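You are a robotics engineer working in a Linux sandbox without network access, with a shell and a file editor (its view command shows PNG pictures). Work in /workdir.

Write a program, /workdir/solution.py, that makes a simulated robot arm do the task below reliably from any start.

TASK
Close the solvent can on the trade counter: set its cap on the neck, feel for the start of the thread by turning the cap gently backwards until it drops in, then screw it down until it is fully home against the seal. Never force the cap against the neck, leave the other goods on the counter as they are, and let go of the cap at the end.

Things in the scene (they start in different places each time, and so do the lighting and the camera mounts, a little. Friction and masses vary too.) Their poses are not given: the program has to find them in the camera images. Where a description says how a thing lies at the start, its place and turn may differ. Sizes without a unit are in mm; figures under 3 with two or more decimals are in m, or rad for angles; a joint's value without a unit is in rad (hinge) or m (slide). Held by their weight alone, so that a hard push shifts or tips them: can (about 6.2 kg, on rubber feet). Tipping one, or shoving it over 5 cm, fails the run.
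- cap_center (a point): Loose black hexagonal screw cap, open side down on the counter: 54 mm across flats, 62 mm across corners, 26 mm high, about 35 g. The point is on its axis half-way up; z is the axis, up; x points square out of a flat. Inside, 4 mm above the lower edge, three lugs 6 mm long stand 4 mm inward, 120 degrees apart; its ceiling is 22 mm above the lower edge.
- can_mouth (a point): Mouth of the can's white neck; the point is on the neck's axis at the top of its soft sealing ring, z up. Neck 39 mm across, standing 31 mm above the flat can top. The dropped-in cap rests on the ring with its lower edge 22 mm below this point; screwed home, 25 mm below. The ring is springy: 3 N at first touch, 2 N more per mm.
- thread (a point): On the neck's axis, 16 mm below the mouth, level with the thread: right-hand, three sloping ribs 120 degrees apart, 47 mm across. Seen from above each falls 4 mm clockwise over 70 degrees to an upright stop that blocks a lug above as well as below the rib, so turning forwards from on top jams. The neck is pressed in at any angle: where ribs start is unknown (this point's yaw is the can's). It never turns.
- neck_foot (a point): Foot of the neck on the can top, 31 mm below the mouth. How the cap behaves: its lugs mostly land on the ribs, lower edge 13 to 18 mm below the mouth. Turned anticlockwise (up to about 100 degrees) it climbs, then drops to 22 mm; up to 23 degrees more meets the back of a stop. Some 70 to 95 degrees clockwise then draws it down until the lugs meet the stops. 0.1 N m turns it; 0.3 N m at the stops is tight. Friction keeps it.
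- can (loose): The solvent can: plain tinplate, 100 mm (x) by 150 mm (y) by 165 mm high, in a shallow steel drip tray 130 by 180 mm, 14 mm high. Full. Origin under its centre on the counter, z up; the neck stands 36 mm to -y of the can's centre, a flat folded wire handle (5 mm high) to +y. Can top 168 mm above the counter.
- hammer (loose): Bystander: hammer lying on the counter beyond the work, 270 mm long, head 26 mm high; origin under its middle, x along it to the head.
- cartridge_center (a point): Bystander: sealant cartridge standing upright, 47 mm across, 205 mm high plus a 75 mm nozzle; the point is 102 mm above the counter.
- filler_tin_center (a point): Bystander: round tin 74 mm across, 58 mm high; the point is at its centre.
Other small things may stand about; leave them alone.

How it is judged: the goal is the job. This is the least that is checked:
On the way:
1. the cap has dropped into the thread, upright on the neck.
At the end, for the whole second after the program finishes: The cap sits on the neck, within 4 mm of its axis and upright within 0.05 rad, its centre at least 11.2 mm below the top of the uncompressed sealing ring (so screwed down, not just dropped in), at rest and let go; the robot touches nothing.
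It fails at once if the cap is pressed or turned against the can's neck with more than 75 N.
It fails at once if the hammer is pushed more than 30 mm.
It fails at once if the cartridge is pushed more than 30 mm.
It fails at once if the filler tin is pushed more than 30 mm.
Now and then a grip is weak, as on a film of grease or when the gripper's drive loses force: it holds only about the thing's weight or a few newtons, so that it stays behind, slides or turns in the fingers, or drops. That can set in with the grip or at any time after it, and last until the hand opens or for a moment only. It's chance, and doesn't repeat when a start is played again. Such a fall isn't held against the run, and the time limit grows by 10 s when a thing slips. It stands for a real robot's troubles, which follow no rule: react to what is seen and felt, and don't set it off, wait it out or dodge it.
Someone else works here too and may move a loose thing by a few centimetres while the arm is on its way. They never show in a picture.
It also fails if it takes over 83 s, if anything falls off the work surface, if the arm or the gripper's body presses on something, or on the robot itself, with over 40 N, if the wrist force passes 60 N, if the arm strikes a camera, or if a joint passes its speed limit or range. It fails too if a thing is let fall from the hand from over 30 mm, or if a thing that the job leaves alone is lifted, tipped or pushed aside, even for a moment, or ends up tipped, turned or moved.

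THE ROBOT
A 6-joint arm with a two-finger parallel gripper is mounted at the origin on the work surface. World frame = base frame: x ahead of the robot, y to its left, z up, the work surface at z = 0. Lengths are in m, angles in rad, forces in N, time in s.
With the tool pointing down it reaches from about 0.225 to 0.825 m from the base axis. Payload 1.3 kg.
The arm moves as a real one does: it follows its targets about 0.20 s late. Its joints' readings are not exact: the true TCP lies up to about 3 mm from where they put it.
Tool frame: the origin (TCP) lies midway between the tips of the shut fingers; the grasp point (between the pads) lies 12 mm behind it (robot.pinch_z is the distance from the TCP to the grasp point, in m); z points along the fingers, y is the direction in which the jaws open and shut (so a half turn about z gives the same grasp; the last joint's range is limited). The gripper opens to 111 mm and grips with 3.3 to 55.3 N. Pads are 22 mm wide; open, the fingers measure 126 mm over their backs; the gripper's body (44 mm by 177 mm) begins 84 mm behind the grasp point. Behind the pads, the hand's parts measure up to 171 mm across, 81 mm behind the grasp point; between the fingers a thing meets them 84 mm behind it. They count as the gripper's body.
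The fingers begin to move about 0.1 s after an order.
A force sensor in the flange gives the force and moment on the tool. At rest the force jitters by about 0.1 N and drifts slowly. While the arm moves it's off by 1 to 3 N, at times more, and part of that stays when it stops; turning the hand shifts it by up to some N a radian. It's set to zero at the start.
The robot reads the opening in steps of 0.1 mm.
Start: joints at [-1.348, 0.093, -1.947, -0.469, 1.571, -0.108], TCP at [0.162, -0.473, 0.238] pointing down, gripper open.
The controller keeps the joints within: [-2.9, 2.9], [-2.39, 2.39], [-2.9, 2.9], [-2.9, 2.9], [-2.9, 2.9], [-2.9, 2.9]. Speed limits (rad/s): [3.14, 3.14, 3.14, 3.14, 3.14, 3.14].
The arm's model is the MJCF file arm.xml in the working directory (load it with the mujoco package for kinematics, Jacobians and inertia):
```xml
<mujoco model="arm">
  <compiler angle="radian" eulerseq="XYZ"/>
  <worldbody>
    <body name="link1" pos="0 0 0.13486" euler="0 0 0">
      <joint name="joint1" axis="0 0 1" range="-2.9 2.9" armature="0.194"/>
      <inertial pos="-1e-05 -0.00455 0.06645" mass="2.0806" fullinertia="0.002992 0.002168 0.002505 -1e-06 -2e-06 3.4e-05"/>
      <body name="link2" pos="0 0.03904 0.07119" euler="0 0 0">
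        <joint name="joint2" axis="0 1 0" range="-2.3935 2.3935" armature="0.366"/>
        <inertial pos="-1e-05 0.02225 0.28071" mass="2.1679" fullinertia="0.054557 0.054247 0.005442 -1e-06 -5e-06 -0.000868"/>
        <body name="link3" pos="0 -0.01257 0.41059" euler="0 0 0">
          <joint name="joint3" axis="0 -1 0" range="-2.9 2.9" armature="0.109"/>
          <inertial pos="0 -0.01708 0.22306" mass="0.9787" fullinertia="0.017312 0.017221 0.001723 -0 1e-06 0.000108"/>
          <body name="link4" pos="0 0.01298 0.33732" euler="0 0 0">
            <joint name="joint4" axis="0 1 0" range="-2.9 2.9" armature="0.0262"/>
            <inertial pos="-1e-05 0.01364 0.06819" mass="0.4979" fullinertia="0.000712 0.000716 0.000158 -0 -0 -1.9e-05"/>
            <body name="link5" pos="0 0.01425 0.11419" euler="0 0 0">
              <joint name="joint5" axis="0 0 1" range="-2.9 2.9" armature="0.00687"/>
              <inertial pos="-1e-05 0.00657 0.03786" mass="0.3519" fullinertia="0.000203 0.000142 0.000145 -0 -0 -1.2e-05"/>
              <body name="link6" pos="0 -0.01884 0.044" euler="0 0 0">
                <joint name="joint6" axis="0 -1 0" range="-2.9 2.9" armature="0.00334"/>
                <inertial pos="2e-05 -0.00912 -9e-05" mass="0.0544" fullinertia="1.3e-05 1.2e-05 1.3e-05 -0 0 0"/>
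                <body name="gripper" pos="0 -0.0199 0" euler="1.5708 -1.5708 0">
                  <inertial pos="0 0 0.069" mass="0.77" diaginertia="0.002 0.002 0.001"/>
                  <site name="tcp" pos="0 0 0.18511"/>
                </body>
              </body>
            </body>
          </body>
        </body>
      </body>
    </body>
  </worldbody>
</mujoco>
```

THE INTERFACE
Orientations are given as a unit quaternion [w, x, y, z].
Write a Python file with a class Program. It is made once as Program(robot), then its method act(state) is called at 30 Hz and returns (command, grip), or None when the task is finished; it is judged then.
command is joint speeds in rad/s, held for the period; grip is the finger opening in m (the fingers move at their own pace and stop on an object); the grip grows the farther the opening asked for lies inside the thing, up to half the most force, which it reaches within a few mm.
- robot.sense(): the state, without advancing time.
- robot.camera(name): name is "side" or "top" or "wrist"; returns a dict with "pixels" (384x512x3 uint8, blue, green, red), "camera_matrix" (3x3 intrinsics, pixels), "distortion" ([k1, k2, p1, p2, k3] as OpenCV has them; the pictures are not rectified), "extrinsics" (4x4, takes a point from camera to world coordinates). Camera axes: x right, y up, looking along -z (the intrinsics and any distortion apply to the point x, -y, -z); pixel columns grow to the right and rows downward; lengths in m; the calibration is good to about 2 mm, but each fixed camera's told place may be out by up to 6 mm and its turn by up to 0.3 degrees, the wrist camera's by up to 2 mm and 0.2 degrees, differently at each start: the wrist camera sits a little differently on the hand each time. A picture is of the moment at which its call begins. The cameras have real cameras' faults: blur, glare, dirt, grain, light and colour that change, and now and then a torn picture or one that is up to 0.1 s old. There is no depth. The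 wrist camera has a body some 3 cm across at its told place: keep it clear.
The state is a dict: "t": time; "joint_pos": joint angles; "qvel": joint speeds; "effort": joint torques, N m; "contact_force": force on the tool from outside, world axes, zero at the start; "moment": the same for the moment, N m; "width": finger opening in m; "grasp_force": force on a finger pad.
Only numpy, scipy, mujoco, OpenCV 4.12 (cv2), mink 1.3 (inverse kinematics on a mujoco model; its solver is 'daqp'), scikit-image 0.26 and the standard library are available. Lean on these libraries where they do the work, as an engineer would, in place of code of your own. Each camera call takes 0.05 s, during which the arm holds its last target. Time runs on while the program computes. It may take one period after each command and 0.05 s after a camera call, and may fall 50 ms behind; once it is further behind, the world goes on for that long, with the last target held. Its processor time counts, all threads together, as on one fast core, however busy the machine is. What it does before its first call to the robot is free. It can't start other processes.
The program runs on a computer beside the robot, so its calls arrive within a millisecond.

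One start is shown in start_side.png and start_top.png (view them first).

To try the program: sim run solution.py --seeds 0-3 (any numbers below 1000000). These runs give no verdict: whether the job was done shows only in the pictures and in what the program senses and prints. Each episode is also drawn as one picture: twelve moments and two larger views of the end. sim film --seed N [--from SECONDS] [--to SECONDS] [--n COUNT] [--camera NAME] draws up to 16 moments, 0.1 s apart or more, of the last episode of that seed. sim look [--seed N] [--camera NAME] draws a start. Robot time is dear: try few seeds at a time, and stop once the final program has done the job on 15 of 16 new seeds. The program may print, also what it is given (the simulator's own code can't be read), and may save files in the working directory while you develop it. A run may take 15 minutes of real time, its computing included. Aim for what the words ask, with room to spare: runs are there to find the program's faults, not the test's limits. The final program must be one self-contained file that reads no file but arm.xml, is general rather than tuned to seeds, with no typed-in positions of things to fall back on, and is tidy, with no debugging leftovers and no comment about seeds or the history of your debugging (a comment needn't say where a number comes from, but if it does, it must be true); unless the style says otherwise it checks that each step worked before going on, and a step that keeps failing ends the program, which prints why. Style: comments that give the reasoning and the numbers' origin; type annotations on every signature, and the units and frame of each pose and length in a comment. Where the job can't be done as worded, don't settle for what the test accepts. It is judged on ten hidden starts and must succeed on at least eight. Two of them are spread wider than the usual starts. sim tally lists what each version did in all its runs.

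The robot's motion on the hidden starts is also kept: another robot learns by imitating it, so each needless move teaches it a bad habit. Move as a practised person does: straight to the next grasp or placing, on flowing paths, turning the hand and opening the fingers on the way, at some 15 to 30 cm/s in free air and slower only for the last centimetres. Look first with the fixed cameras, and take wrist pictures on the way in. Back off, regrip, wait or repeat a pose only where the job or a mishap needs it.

View /workdir/start_side.png

View /workdir/start_top.png

```bash
cd /workdir; ls -la; cat arm.xml; sim --help; sim run --help; sim look --help; sim film --help; nproc; python -V
```

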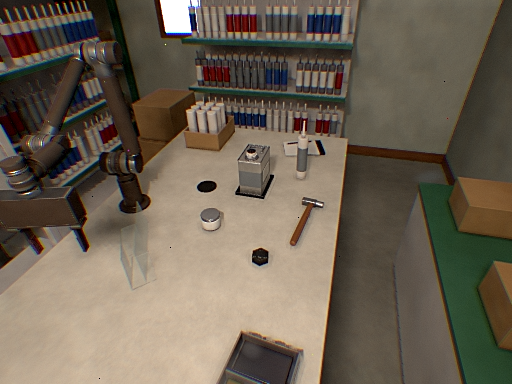

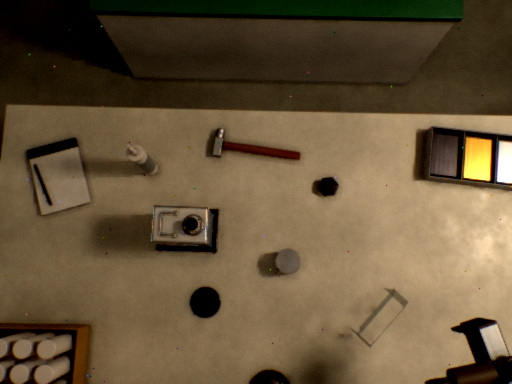

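```text
total 560
drwxr-xr-x  3 agent agent   4096 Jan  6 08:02 .
drwxr-xr-x 23 root  root    4096 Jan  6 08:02 ..
-rw-r--r--  1 agent agent   2086 Jan  1  1970 arm.xml
drwxr-xr-x  2 agent agent   4096 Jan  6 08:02 pics
-rw-r--r--  1 agent agent 301970 Jan  1  1970 start_side.png
-rw-r--r--  1 agent agent 252107 Jan  1  1970 start_top.png
<mujoco model="arm">
  <compiler angle="radian" eulerseq="XYZ"/>
  <worldbody>
    <body name="link1" pos="0 0 0.13486" euler="0 0 0">
      <joint name="joint1" axis="0 0 1" range="-2.9 2.9" armature="0.194"/>
      <inertial pos="-1e-05 -0.00455 0.06645" mass="2.0806" fullinertia="0.002992 0.002168 0.002505 -1e-06 -2e-06 3.4e-05"/>
      <body name="link2" pos="0 0.03904 0.07119" euler="0 0 0">
        <joint name="joint2" axis="0 1 0" range="-2.3935 2.3935" armature="0.366"/>
        <inertial pos="-1e-05 0.02225 0.28071" mass="2.1679" fullinertia="0.054557 0.054247 0.005442 -1e-06 -5e-06 -0.000868"/>
        <body name="link3" pos="0 -0.01257 0.41059" euler="0 0 0">
          <joint name="joint3" axis="0 -1 0" range="-2.9 2.9" armature="0.109"/>
          <inertial pos="0 -0.01708 0.22306" mass="0.9787" fullinertia="0.017312 0.017221 0.001723 -0 1e-06 0.000108"/>
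          <body name="link4" pos="0 0.01298 0.33732" euler="0 0 0">
            <joint name="joint4" axis="0 1 0" range="-2.9 2.9" armature="0.0262"/>
            <inertial pos="-1e-05 0.01364 0.06819" mass="0.4979" fullinertia="0.000712 0.000716 0.000158 -0 -0 -1.9e-05"/>
            <body name="link5" pos="0 0.01425 0.11419" euler="0 0 0">
              <joint name="joint5" axis="0 0 1" range="-2.9 2.9" armature="0.00687"/>
              <inertial pos="-1e-05 0.00657 0.03786" mass="0.3519" fullinertia="0.000203 0.000142 0.000145 -0 -0 -1.2e-05"/>
              <body name="link6" pos="0 -0.01884 0.044" euler="0 0 0">
                <joint name="joint6" axis="0 -1 0" range="-2.9 2.9" armature="0.00334"/>
                <inertial pos="2e-05 -0.00912 -9e-05" mass="0.0544" fullinertia="1.3e-05 1.2e-05 1.3e-05 -0 0 0"/>
                <body name="gripper" pos="0 -0.0199 0" euler="1.5708 -1.5708 0">
                  <inertial pos="0 0 0.069" mass="0.77" diaginertia="0.002 0.002 0.001"/>
                  <site name="tcp" pos="0 0 0.18511"/>
                </body>
              </body>
            </body>
          </body>
        </body>
      </body>
    </body>
  </worldbody>
</mujoco>usage: sim [-h] {run,look,film,tally} ...

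positional arguments:
  {run,look,film,tally}

options:
  -h, --help            show this help message and exit
usage: sim run [-h] [--seeds SEEDS] [--film] program

positional arguments:
  program

options:
  -h, --help     show this help message and exit
  --seeds SEEDS
  --film
usage: sim look [-h] [--seed SEED] [--camera CAMERA]

options:
  -h, --help       show this help message and exit
  --seed SEED
  --camera CAMERA
usage: sim film [-h] [--seed SEED] [--from START] [--to STOP] [--n N]
                [--camera CAMERA]

options:
  -h, --help       show this help message and exit
  --seed SEED
  --from START
  --to STOP
  --n N
  --camera CAMERA
4
Python 3.13.15
```

```bash
cd /workdir; for s in 1 2; do sim look --seed $s; done; sim look --seed 1 --camera wrist; ls pics; python -c "import matplotlib, PIL; print('ok')"; pip list 2>/dev/null | head -50
```

```text
picture: /workdir/pics/look_1.png
picture: /workdir/pics/look_2.png
picture: /workdir/pics/look_3.png
look_1.png
look_2.png
look_3.png
Traceback (most recent call last):
  File "<string>", line 1, in <module>
    import matplotlib, PIL; print('ok')
    ^^^^^^^^^^^^^^^^^^^^^^
ModuleNotFoundError: No module named 'matplotlib'
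```

View /workdir/pics/look_1.png

View /workdir/pics/look_3.png

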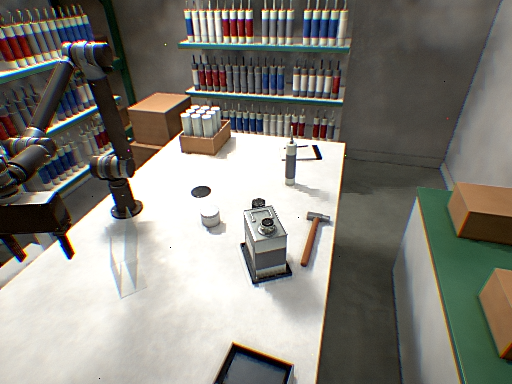

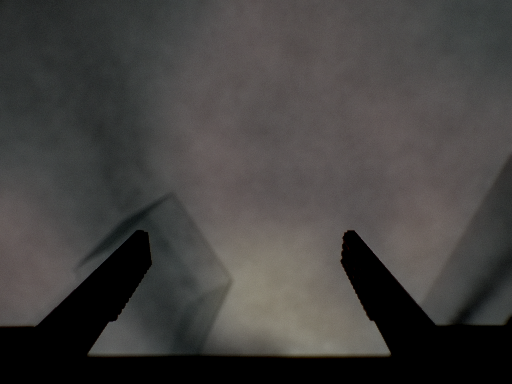

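```bash
cd /workdir; mkdir -p dev data; cat > dev/capture.py <<'E'
import pickle, os, numpy as np
class Program:
    def __init__(s, robot):
        s.r=robot
    def act(s, st):
        d={'state':st}
        for n in ('top','side','wrist'):
            d[n]=[s.r.camera(n) for _ in range(2)]
        k=len(os.listdir('data'))
        pickle.dump(d,open(f'data/start_{k:02d}.pkl','wb'))
        if k==0:
            print(st, s.r.pinch_z, dir(s.r))
            for n in ('top','side','wrist'):
                print(n,{a:b for a,b in d[n][0].items() if a!='pixels'})
        return None
E
time sim run dev/capture.py --seeds 0-15; ls data
```

```text
seed 0: ran (1.6 s)
  peaks (forces smoothed over 0.04 s; joint_speed as a share of its limit): {'wrist_N': 1.82, 'joint_speed': 0.02}
seed 1: ran (1.6 s)
  peaks (forces smoothed over 0.04 s; joint_speed as a share of its limit): {'wrist_N': 1.82, 'joint_speed': 0.02}
seed 2: ran (1.6 s)
  peaks (forces smoothed over 0.04 s; joint_speed as a share of its limit): {'wrist_N': 1.82, 'joint_speed': 0.02}
  printed:
    {'t': 0.0, 'joint_pos': array([-1.34771574,  0.10398426, -1.95390957, -0.45940573,  1.56635248,
           -0.10760578]), 'qvel': array([ 0.00335536, -0.0400731 ,  0.05240289, -0.06380905, -0.00538654,
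           -0.00132348]), 'effort': array([ 4.11956017e-02, -1.06381871e+01,  8.09164845e+00, -1.87992206e+00,
           -4.85442185e-03, -3.61233878e-02]), 'contact_force': array([0., 0., 0.]), 'moment': array([-9.06398420e-05,  8.57786030e-04,  6.46850828e-04]), 'grasp_force': 0.0, 'width': 0.11116} 0.0115 ['MotionError', '__class__', '__delattr__', '__dict__', '__dir__', '__doc__', '__eq__', '__format__', '__ge__', '__getattribute__', '__getstate__', '__gt__', '__hash__', '__init__', '__init_subclass__', '__le__', '__lt__', '__module__', '__ne__', '__new__', '__reduce__', '__reduce_ex__', '__repr__', '__setattr__', '__sizeof__', '__str__', '__subclasshook__', '__weakref__', 'camera', 'pinch_z', 'sense']
    top {'camera_matrix': array([[489.92      ,   0.        , 255.5       ],
           [  0.        , 489.92      , 189.47333333],
           [  0.        ,   0.        ,   1.        ]]), 'distortion': array([0.0297, 0.    , 0.    , 0.    , 0.    ]), 'extrinsics': array([[ 0.01441465,  0.98440008, -0.17535306,  0.3272316 ],
           [-0.99962512,  0.01826999,  0.02039162,  0.06810649],
           [ 0.02327721,  0.17499339,  0.98429441,  1.51753448],
           [ 0.        ,  0.        ,  0.        ,  1.        ]])}
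    side {'camera_matrix': array([[314.16 ,   0.   , 259.564],
           [  0.   , 313.648, 193.812],
           [  0.   ,   0.   ,   1.   ]]), 'distortion': array([-5.397e-02,  6.045e-02, -7.000e-05,  4.300e-04, -1.970e-02]), 'extrinsics': array([[ 0.9601594 , -0.17609711,  0.21698786,  0.82791049],
           [ 0.27916975,  0.56948542, -0.77314333, -0.84609152],
           [ 0.01257688,  0.80291729,  0.59595776,  0.81028275],
           [ 0.        ,  0.        ,  0.        ,  1.        ]])}
    wrist {'camera_matrix': array([[313.088,   0.   , 258.084],
           [  0.   , 312.728, 191.612],
           [  0.   ,   0.   ,   1.   ]]), 'distortion': array([-5.458e-02,  6.029e-02,  8.000e-05,  9.400e-04, -1.958e-02]), 'extrinsics': array([[-0.94608151,  0.30686658,  0.10374331,  0.18210651],
           [-0.32392371, -0.89800532, -0.29775807, -0.55210208],
           [ 0.00179004, -0.31530832,  0.9489876 ,  0.39122048],
           [ 0.        ,  0.        ,  0.        ,  1.        ]])}
seed 3: ran (1.6 s)
  peaks (forces smoothed over 0.04 s; joint_speed as a share of its limit): {'wrist_N': 1.82, 'joint_speed': 0.02}
seed 4: ran (1.6 s)
  peaks (forces smoothed over 0.04 s; joint_speed as a share of its limit): {'wrist_N': 1.82, 'joint_speed': 0.02}
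seed 5: ran (1.6 s)
  peaks (forces smoothed over 0.04 s; joint_speed as a share of its limit): {'wrist_N': 1.82, 'joint_speed': 0.02}
seed 6: ran (1.6 s)
  peaks (forces smoothed over 0.04 s; joint_speed as a share of its limit): {'wrist_N': 1.82, 'joint_speed': 0.02}
seed 7: ran (1.6 s)
  peaks (forces smoothed over 0.04 s; joint_speed as a share of its limit): {'wrist_N': 1.82, 'joint_speed': 0.02}
seed 8: ran (1.6 s)
  peaks (forces smoothed over 0.04 s; joint_speed as a share of its limit): {'wrist_N': 1.82, 'joint_speed': 0.02}
seed 9: ran (1.6 s)
  peaks (forces smoothed over 0.04 s; joint_speed as a share of its limit): {'wrist_N': 1.82, 'joint_speed': 0.02}
seed 10: ran (1.6 s)
  peaks (forces smoothed over 0.04 s; joint_speed as a share of its limit): {'wrist_N': 1.82, 'joint_speed': 0.02}
seed 11: ran (1.6 s)
  peaks (forces smoothed over 0.04 s; joint_speed as a share of its limit): {'wrist_N': 1.82, 'joint_speed': 0.02}
seed 12: ran (1.6 s)
  peaks (forces smoothed over 0.04 s; joint_speed as a share of its limit): {'wrist_N': 1.82, 'joint_speed': 0.02}
seed 13: ran (1.6 s)
  peaks (forces smoothed over 0.04 s; joint_speed as a share of its limit): {'wrist_N': 1.82, 'joint_speed': 0.02}
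seed 14: ran (1.6 s)
  peaks (forces smoothed over 0.04 s; joint_speed as a share of its limit): {'wrist_N': 1.82, 'joint_speed': 0.02}
seed 15: ran (1.6 s)
  peaks (forces smoothed over 0.04 s; joint_speed as a share of its limit): {'wrist_N': 1.82, 'joint_speed': 0.02}
16 run
start_00.pkl
start_01.pkl
start_02.pkl
start_03.pkl
start_04.pkl
start_05.pkl
start_06.pkl
start_07.pkl
start_08.pkl
start_09.pkl
start_10.pkl
start_11.pkl
start_12.pkl
start_13.pkl
start_14.pkl
start_15.pkl

real	0m28.901s
user	0m0.043s
sys	0m0.008s
```

```bash
cd /workdir; cat > dev/mont.py <<'E'
import pickle,cv2,numpy as np,glob
D=[pickle.load(open(f,'rb')) for f in sorted(glob.glob('data/start_*.pkl'))]
for n in ('top','side'):
  for h in range(2):
    im=[d[n][0]['pixels'].copy() for d in D[h*8:h*8+8]]
    for k,i in enumerate(im): cv2.putText(i,str(k+8*h),(5,20),0,.7,(0,255,255),2)
    im.append(im[0]*0)
    cv2.imwrite(f'pics/m_{n}{h}.png',np.vstack([np.hstack(im[i*3:i*3+3]) for i in range(3)]))
for d in D: print([np.round(d[n][0]['extrinsics'][:3,3],3) for n in ('top','side','wrist')], d['top'][0]['camera_matrix'][0,0], np.round(d['state']['joint_pos'],3))
E
python dev/mont.py
```

View /workdir/pics/m_top0.png

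View /workdir/pics/m_top1.png

View /workdir/pics/m_side0.png

View /workdir/pics/m_side1.png

```text
[array([0.327, 0.068, 1.518]), array([ 0.828, -0.846,  0.81 ]), array([ 0.182, -0.552,  0.391])] 489.92 [-1.348  0.104 -1.954 -0.459  1.566 -0.108]
[array([0.316, 0.051, 1.512]), array([ 0.832, -0.85 ,  0.789]), array([ 0.182, -0.552,  0.391])] 489.92 [-1.348  0.104 -1.954 -0.459  1.566 -0.108]
[array([0.333, 0.041, 1.491]), array([ 0.832, -0.864,  0.774]), array([ 0.182, -0.552,  0.391])] 489.92 [-1.348  0.104 -1.954 -0.459  1.566 -0.108]
[array([0.34 , 0.051, 1.518]), array([ 0.812, -0.84 ,  0.775]), array([ 0.182, -0.552,  0.391])] 489.92 [-1.348  0.104 -1.954 -0.459  1.566 -0.108]
[array([0.326, 0.063, 1.503]), array([ 0.815, -0.853,  0.794]), array([ 0.182, -0.552,  0.391])] 489.92 [-1.348  0.104 -1.954 -0.459  1.566 -0.108]
[array([0.317, 0.038, 1.516]), array([ 0.847, -0.877,  0.803]), array([ 0.182, -0.552,  0.391])] 489.92 [-1.348  0.104 -1.954 -0.459  1.566 -0.108]
[array([0.353, 0.037, 1.506]), array([ 0.832, -0.864,  0.787]), array([ 0.182, -0.552,  0.391])] 489.92 [-1.348  0.104 -1.954 -0.459  1.566 -0.108]
[array([0.313, 0.042, 1.496]), array([ 0.814, -0.869,  0.795]), array([ 0.182, -0.552,  0.391])] 489.92 [-1.348  0.104 -1.954 -0.459  1.566 -0.108]
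[array([0.326, 0.05 , 1.517]), array([ 0.845, -0.848,  0.797]), array([ 0.182, -0.552,  0.391])] 489.92 [-1.348  0.104 -1.954 -0.459  1.566 -0.108]
[array([0.348, 0.06 , 1.508]), array([ 0.847, -0.863,  0.813]), array([ 0.182, -0.552,  0.391])] 489.92 [-1.348  0.104 -1.954 -0.459  1.566 -0.108]
[array([0.353, 0.041, 1.523]), array([ 0.849, -0.846,  0.813]), array([ 0.182, -0.552,  0.391])] 489.92 [-1.348  0.104 -1.954 -0.459  1.566 -0.108]
[array([0.323, 0.043, 1.523]), array([ 0.839, -0.866,  0.817]), array([ 0.182, -0.552,  0.391])] 489.92 [-1.348  0.104 -1.954 -0.459  1.566 -0.108]
[array([0.335, 0.058, 1.505]), array([ 0.815, -0.846,  0.806]), array([ 0.182, -0.552,  0.391])] 489.92 [-1.348  0.104 -1.954 -0.459  1.566 -0.108]
[array([0.35 , 0.048, 1.519]), array([ 0.819, -0.858,  0.805]), array([ 0.182, -0.552,  0.391])] 489.92 [-1.348  0.104 -1.954 -0.459  1.566 -0.108]
[array([0.347, 0.051, 1.51 ]), array([ 0.823, -0.867,  0.792]), array([ 0.182, -0.552,  0.391])] 489.92 [-1.348  0.104 -1.954 -0.459  1.566 -0.108]
[array([0.323, 0.055, 1.518]), array([ 0.827, -0.853,  0.804]), array([ 0.182, -0.552,  0.391])] 489.92 [-1.348  0.104 -1.954 -0.459  1.566 -0.108]
```

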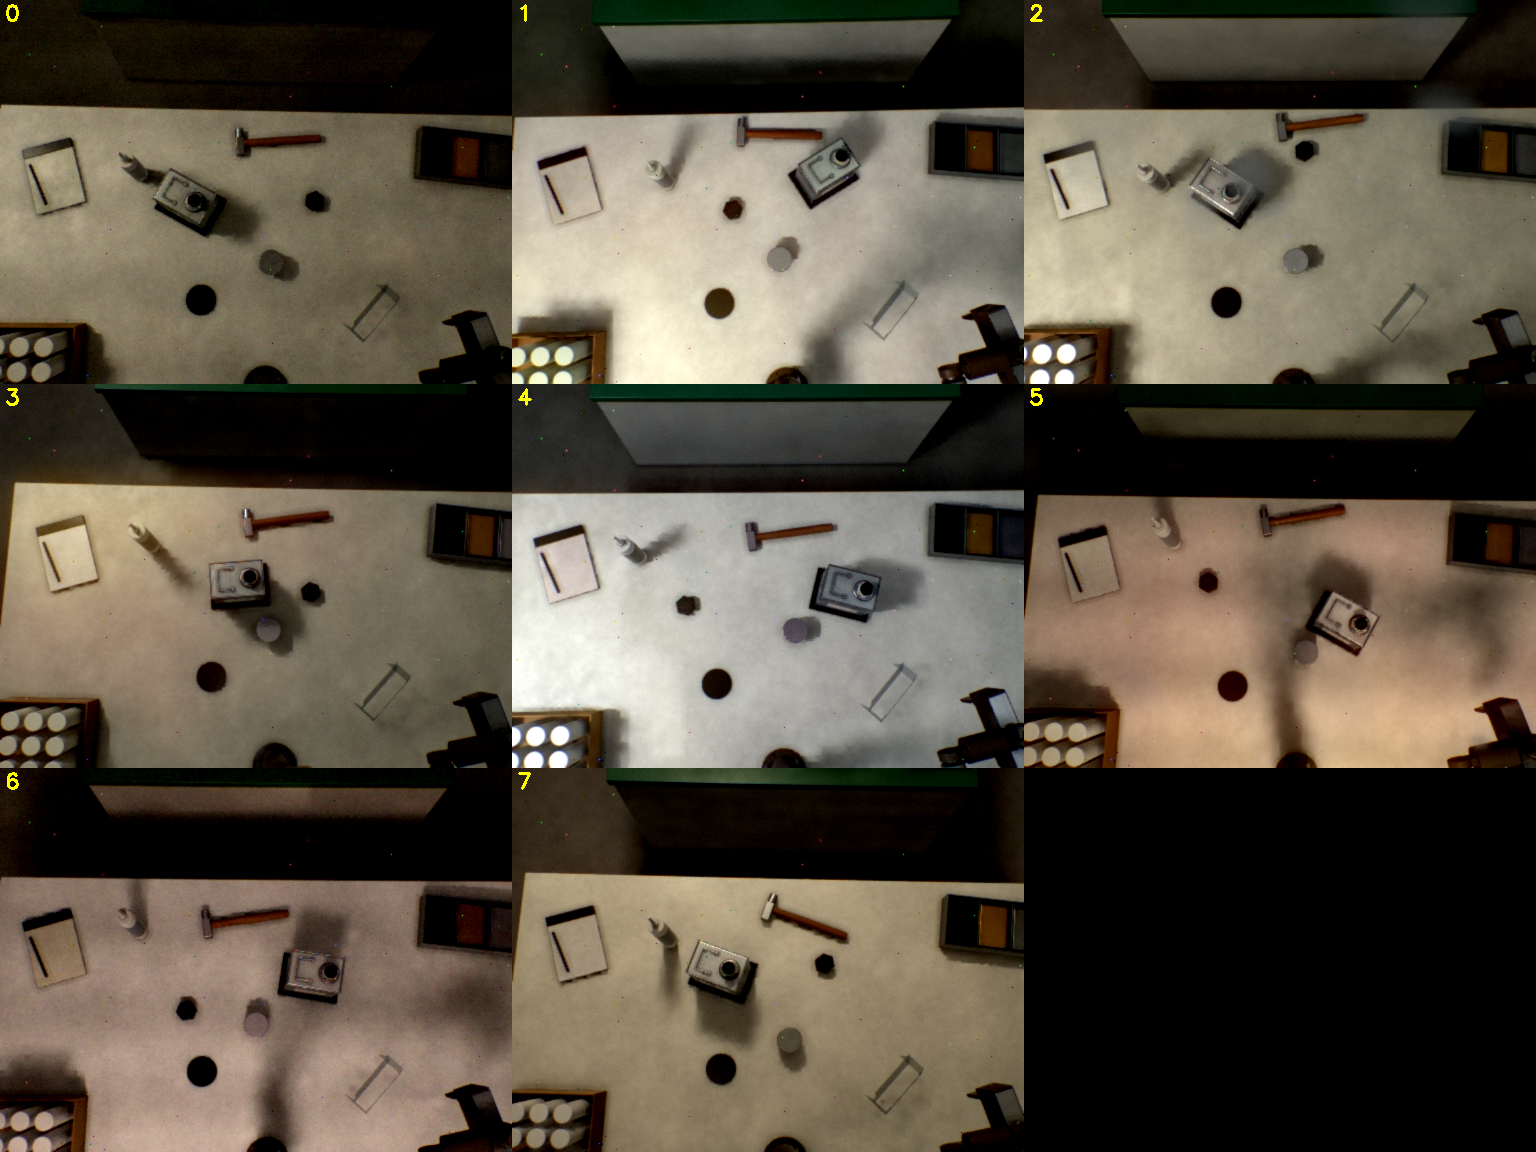

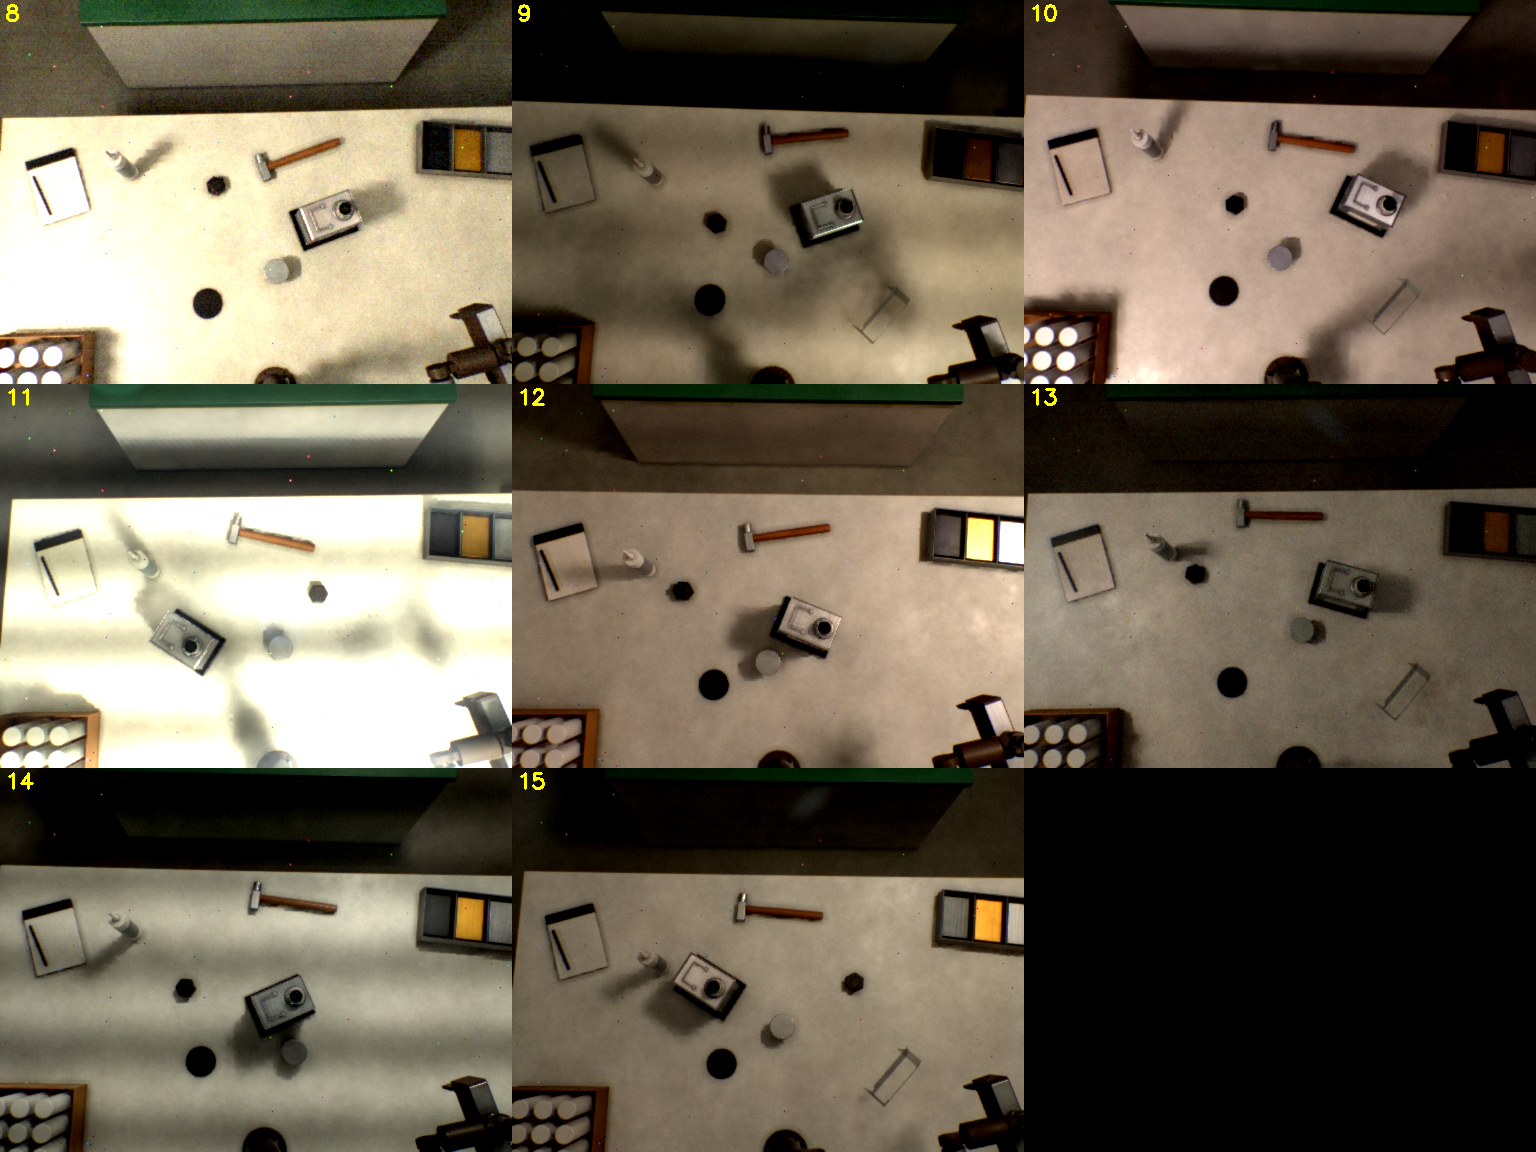

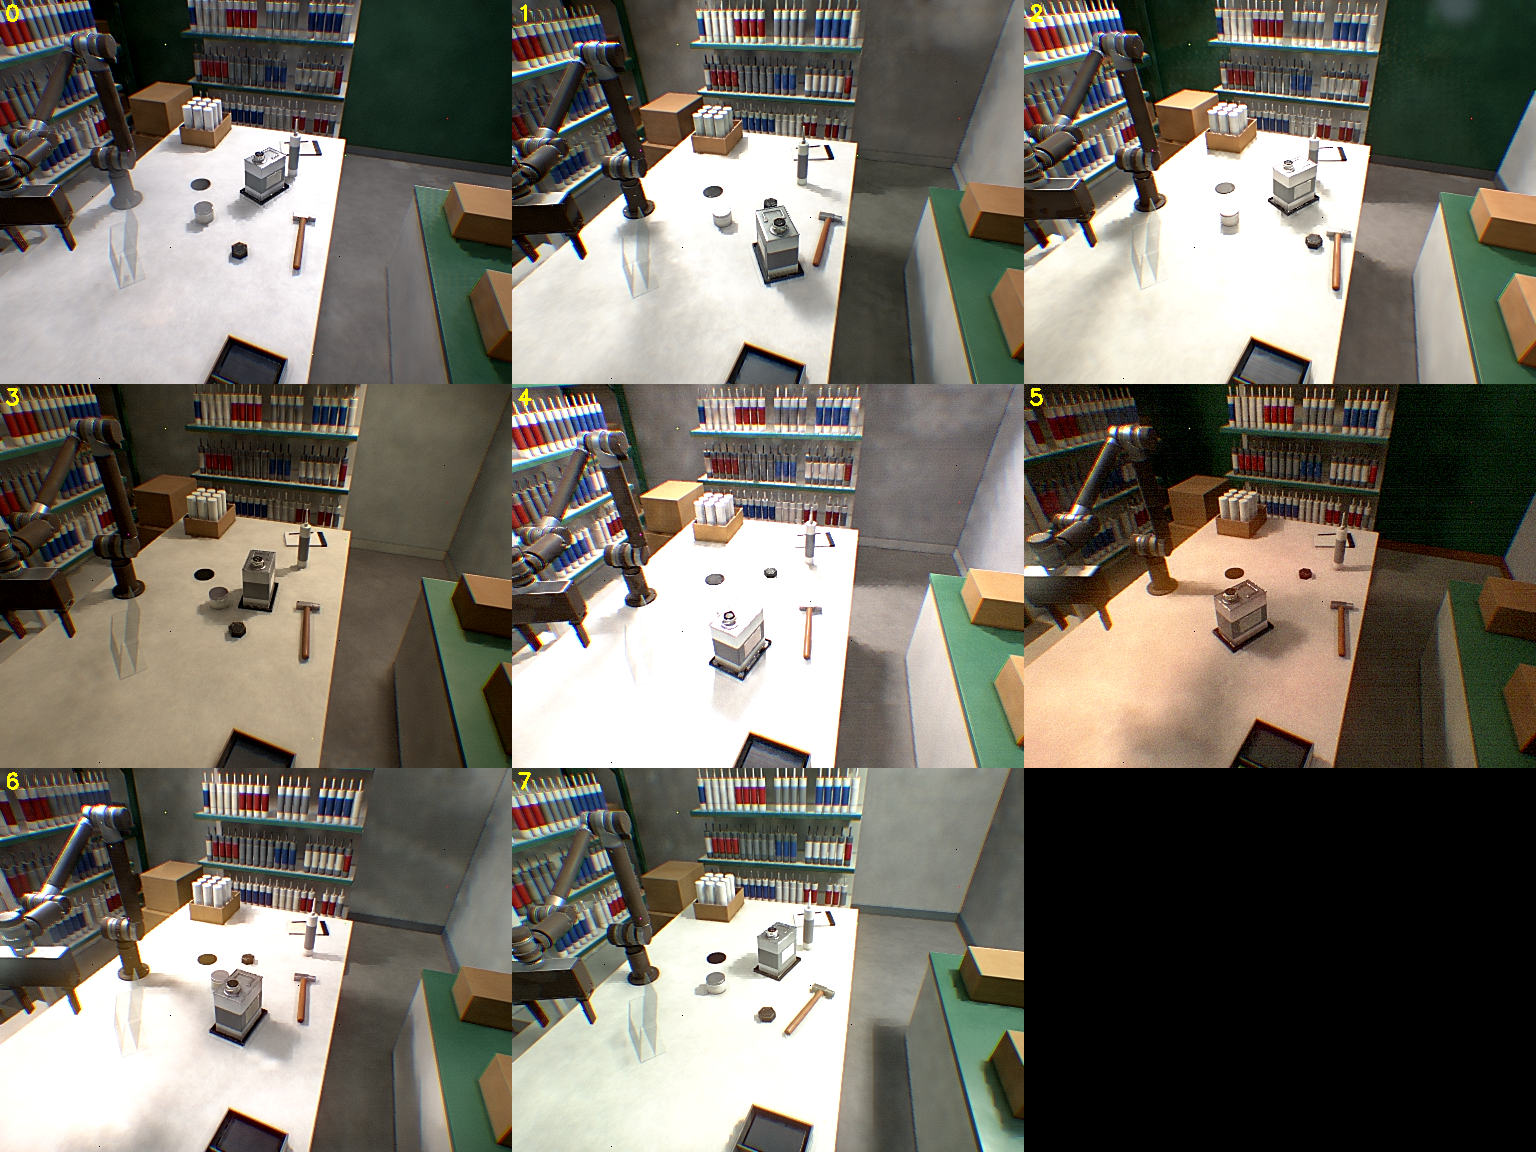

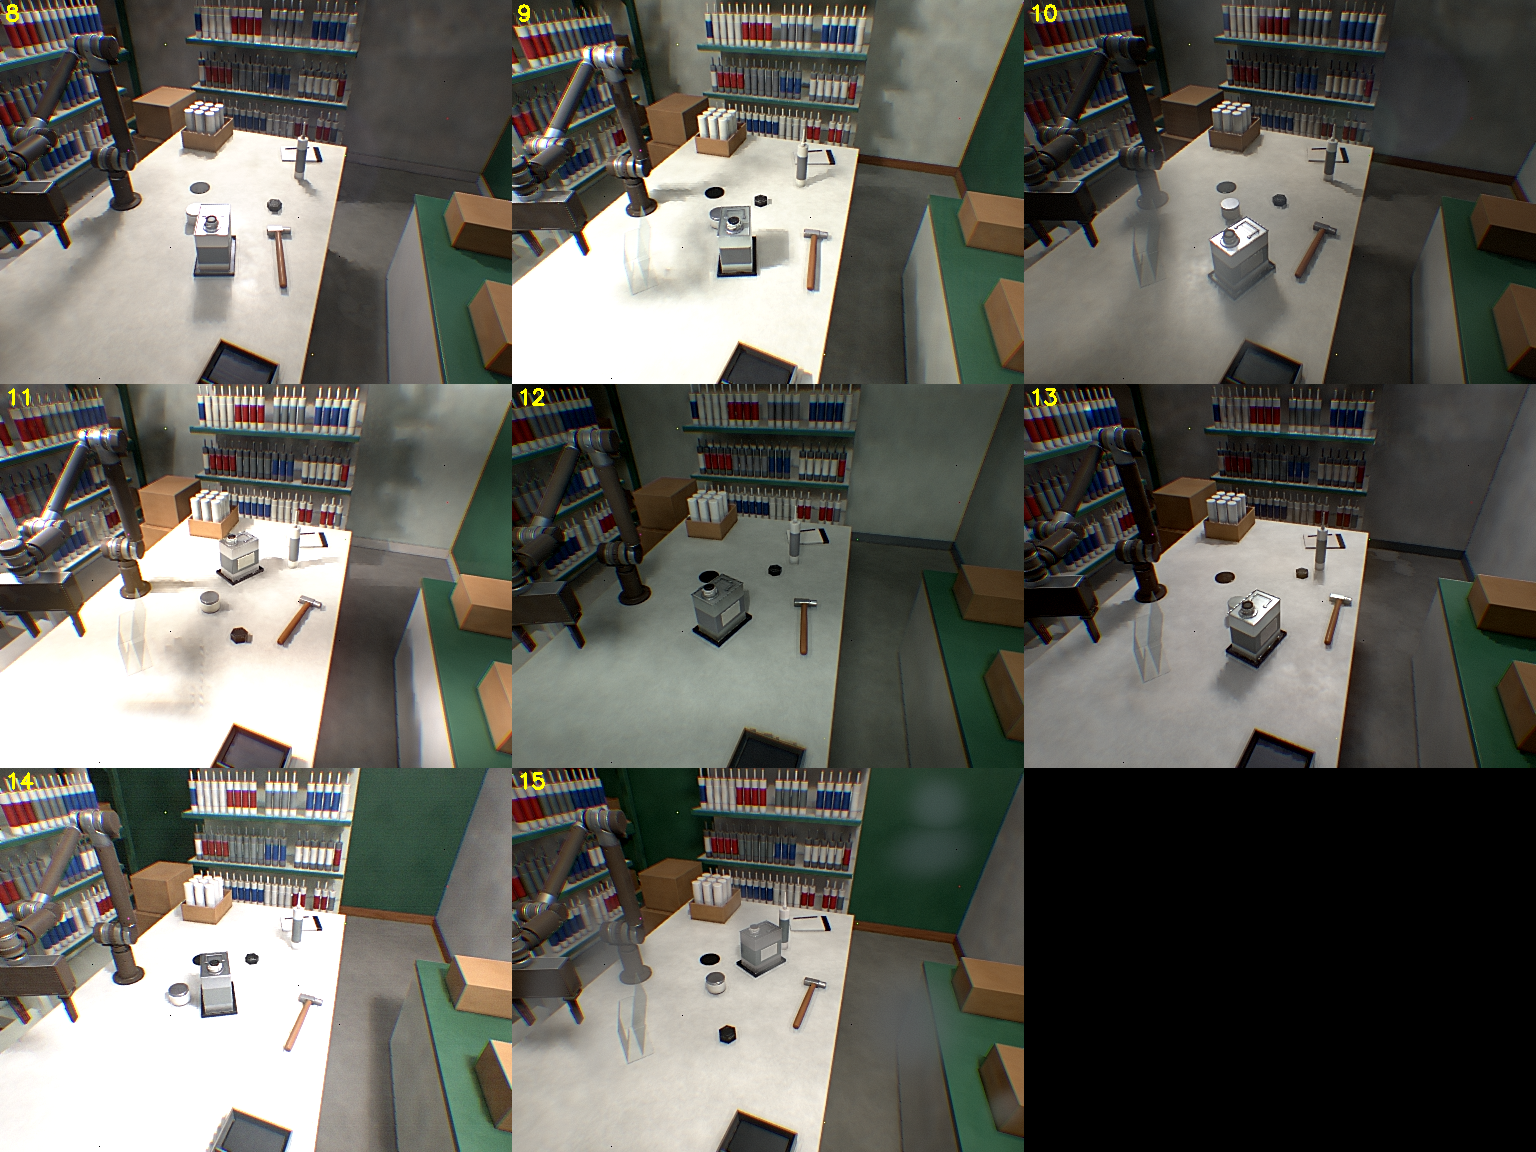

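```bash
cd /workdir; cat > dev/common.py <<'E'
import pickle,cv2,numpy as np,glob
def starts(): return [pickle.load(open(f,'rb')) for f in sorted(glob.glob('data/start_*.pkl'))]
def project(c,P):
    E=c['extrinsics'];p=(P-E[:3,3])@E[:3,:3];x=p[...,0]/-p[...,2];y=p[...,1]/p[...,2]
    k1,k2,p1,p2,k3=c['distortion'];r=x*x+y*y;f=1+r*(k1+r*(k2+r*k3));K=c['camera_matrix']
    return np.stack([K[0,0]*(x*f+2*p1*x*y+p2*(r+2*x*x))+K[0,2],K[1,1]*(y*f+p1*(r+2*y*y)+2*p2*x*y)+K[1,2]],-1)
def rect(c,cx,cy,z,hx,hy,res):
    X,Y=np.meshgrid(np.arange(-hx,hx,res)+cx,-np.arange(-hy,hy,res)+cy)
    uv=project(c,np.stack([X,Y,X*0+z],-1)).astype(np.float32)
    return cv2.remap(c['pixels'],uv,None,cv2.INTER_CUBIC)
def tile(ims,n):
    ims=list(ims)
    while len(ims)%n: ims.append(ims[0]*0)
    return np.vstack([np.hstack(ims[i:i+n]) for i in range(0,len(ims),n)])
E
cat > dev/t1.py <<'E'
import sys; sys.path.insert(0,'dev')
from common import *
import mujoco
D=starts()
ims=[(255*(rect(d['top'][0],.55,.05,.17,.22,.42,.0015)/255.)**.6).astype(np.uint8) for d in D[:12]]
cv2.imwrite('pics/a.png',tile(ims,6))
m=mujoco.MjModel.from_xml_path('arm.xml');da=mujoco.MjData(m)
for d in D[:3]:
    da.qpos[:]=d['state']['joint_pos'];mujoco.mj_kinematics(m,da)
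    T=np.eye(4);T[:3,:3]=da.site_xmat[0].reshape(3,3);T[:3,3]=da.site_xpos[0]
    print(T.round(3));print((np.linalg.inv(T)@d['wrist'][0]['extrinsics']).round(4))
cv2.imwrite('pics/b.png',tile([d['wrist'][0]['pixels'] for d in D[:9]],3))
E
python dev/t1.py
```

View /workdir/pics/a.png

View /workdir/pics/b.png

```text
[[ 0.325 -0.946 -0.01   0.16 ]
 [-0.945 -0.325  0.026 -0.469]
 [-0.028  0.001 -1.     0.228]
 [ 0.     0.     0.     1.   ]]
[[-9.000e-04  9.574e-01  2.886e-01  8.130e-02]
 [ 1.000e+00  1.000e-03 -1.000e-04  6.800e-03]
 [-3.000e-04  2.886e-01 -9.574e-01 -1.652e-01]
 [ 0.000e+00  0.000e+00  0.000e+00  1.000e+00]]
[[ 0.325 -0.946 -0.01   0.16 ]
 [-0.945 -0.325  0.026 -0.469]
 [-0.028  0.001 -1.     0.228]
 [ 0.     0.     0.     1.   ]]
[[-9.000e-04  9.574e-01  2.886e-01  8.130e-02]
 [ 1.000e+00  1.000e-03 -1.000e-04  6.800e-03]
 [-3.000e-04  2.886e-01 -9.574e-01 -1.652e-01]
 [ 0.000e+00  0.000e+00  0.000e+00  1.000e+00]]
[[ 0.325 -0.946 -0.01   0.16 ]
 [-0.945 -0.325  0.026 -0.469]
 [-0.028  0.001 -1.     0.228]
 [ 0.     0.     0.     1.   ]]
[[-9.000e-04  9.574e-01  2.886e-01  8.130e-02]
 [ 1.000e+00  1.000e-03 -1.000e-04  6.800e-03]
 [-3.000e-04  2.886e-01 -9.574e-01 -1.652e-01]
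 [ 0.000e+00  0.000e+00  0.000e+00  1.000e+00]]
```

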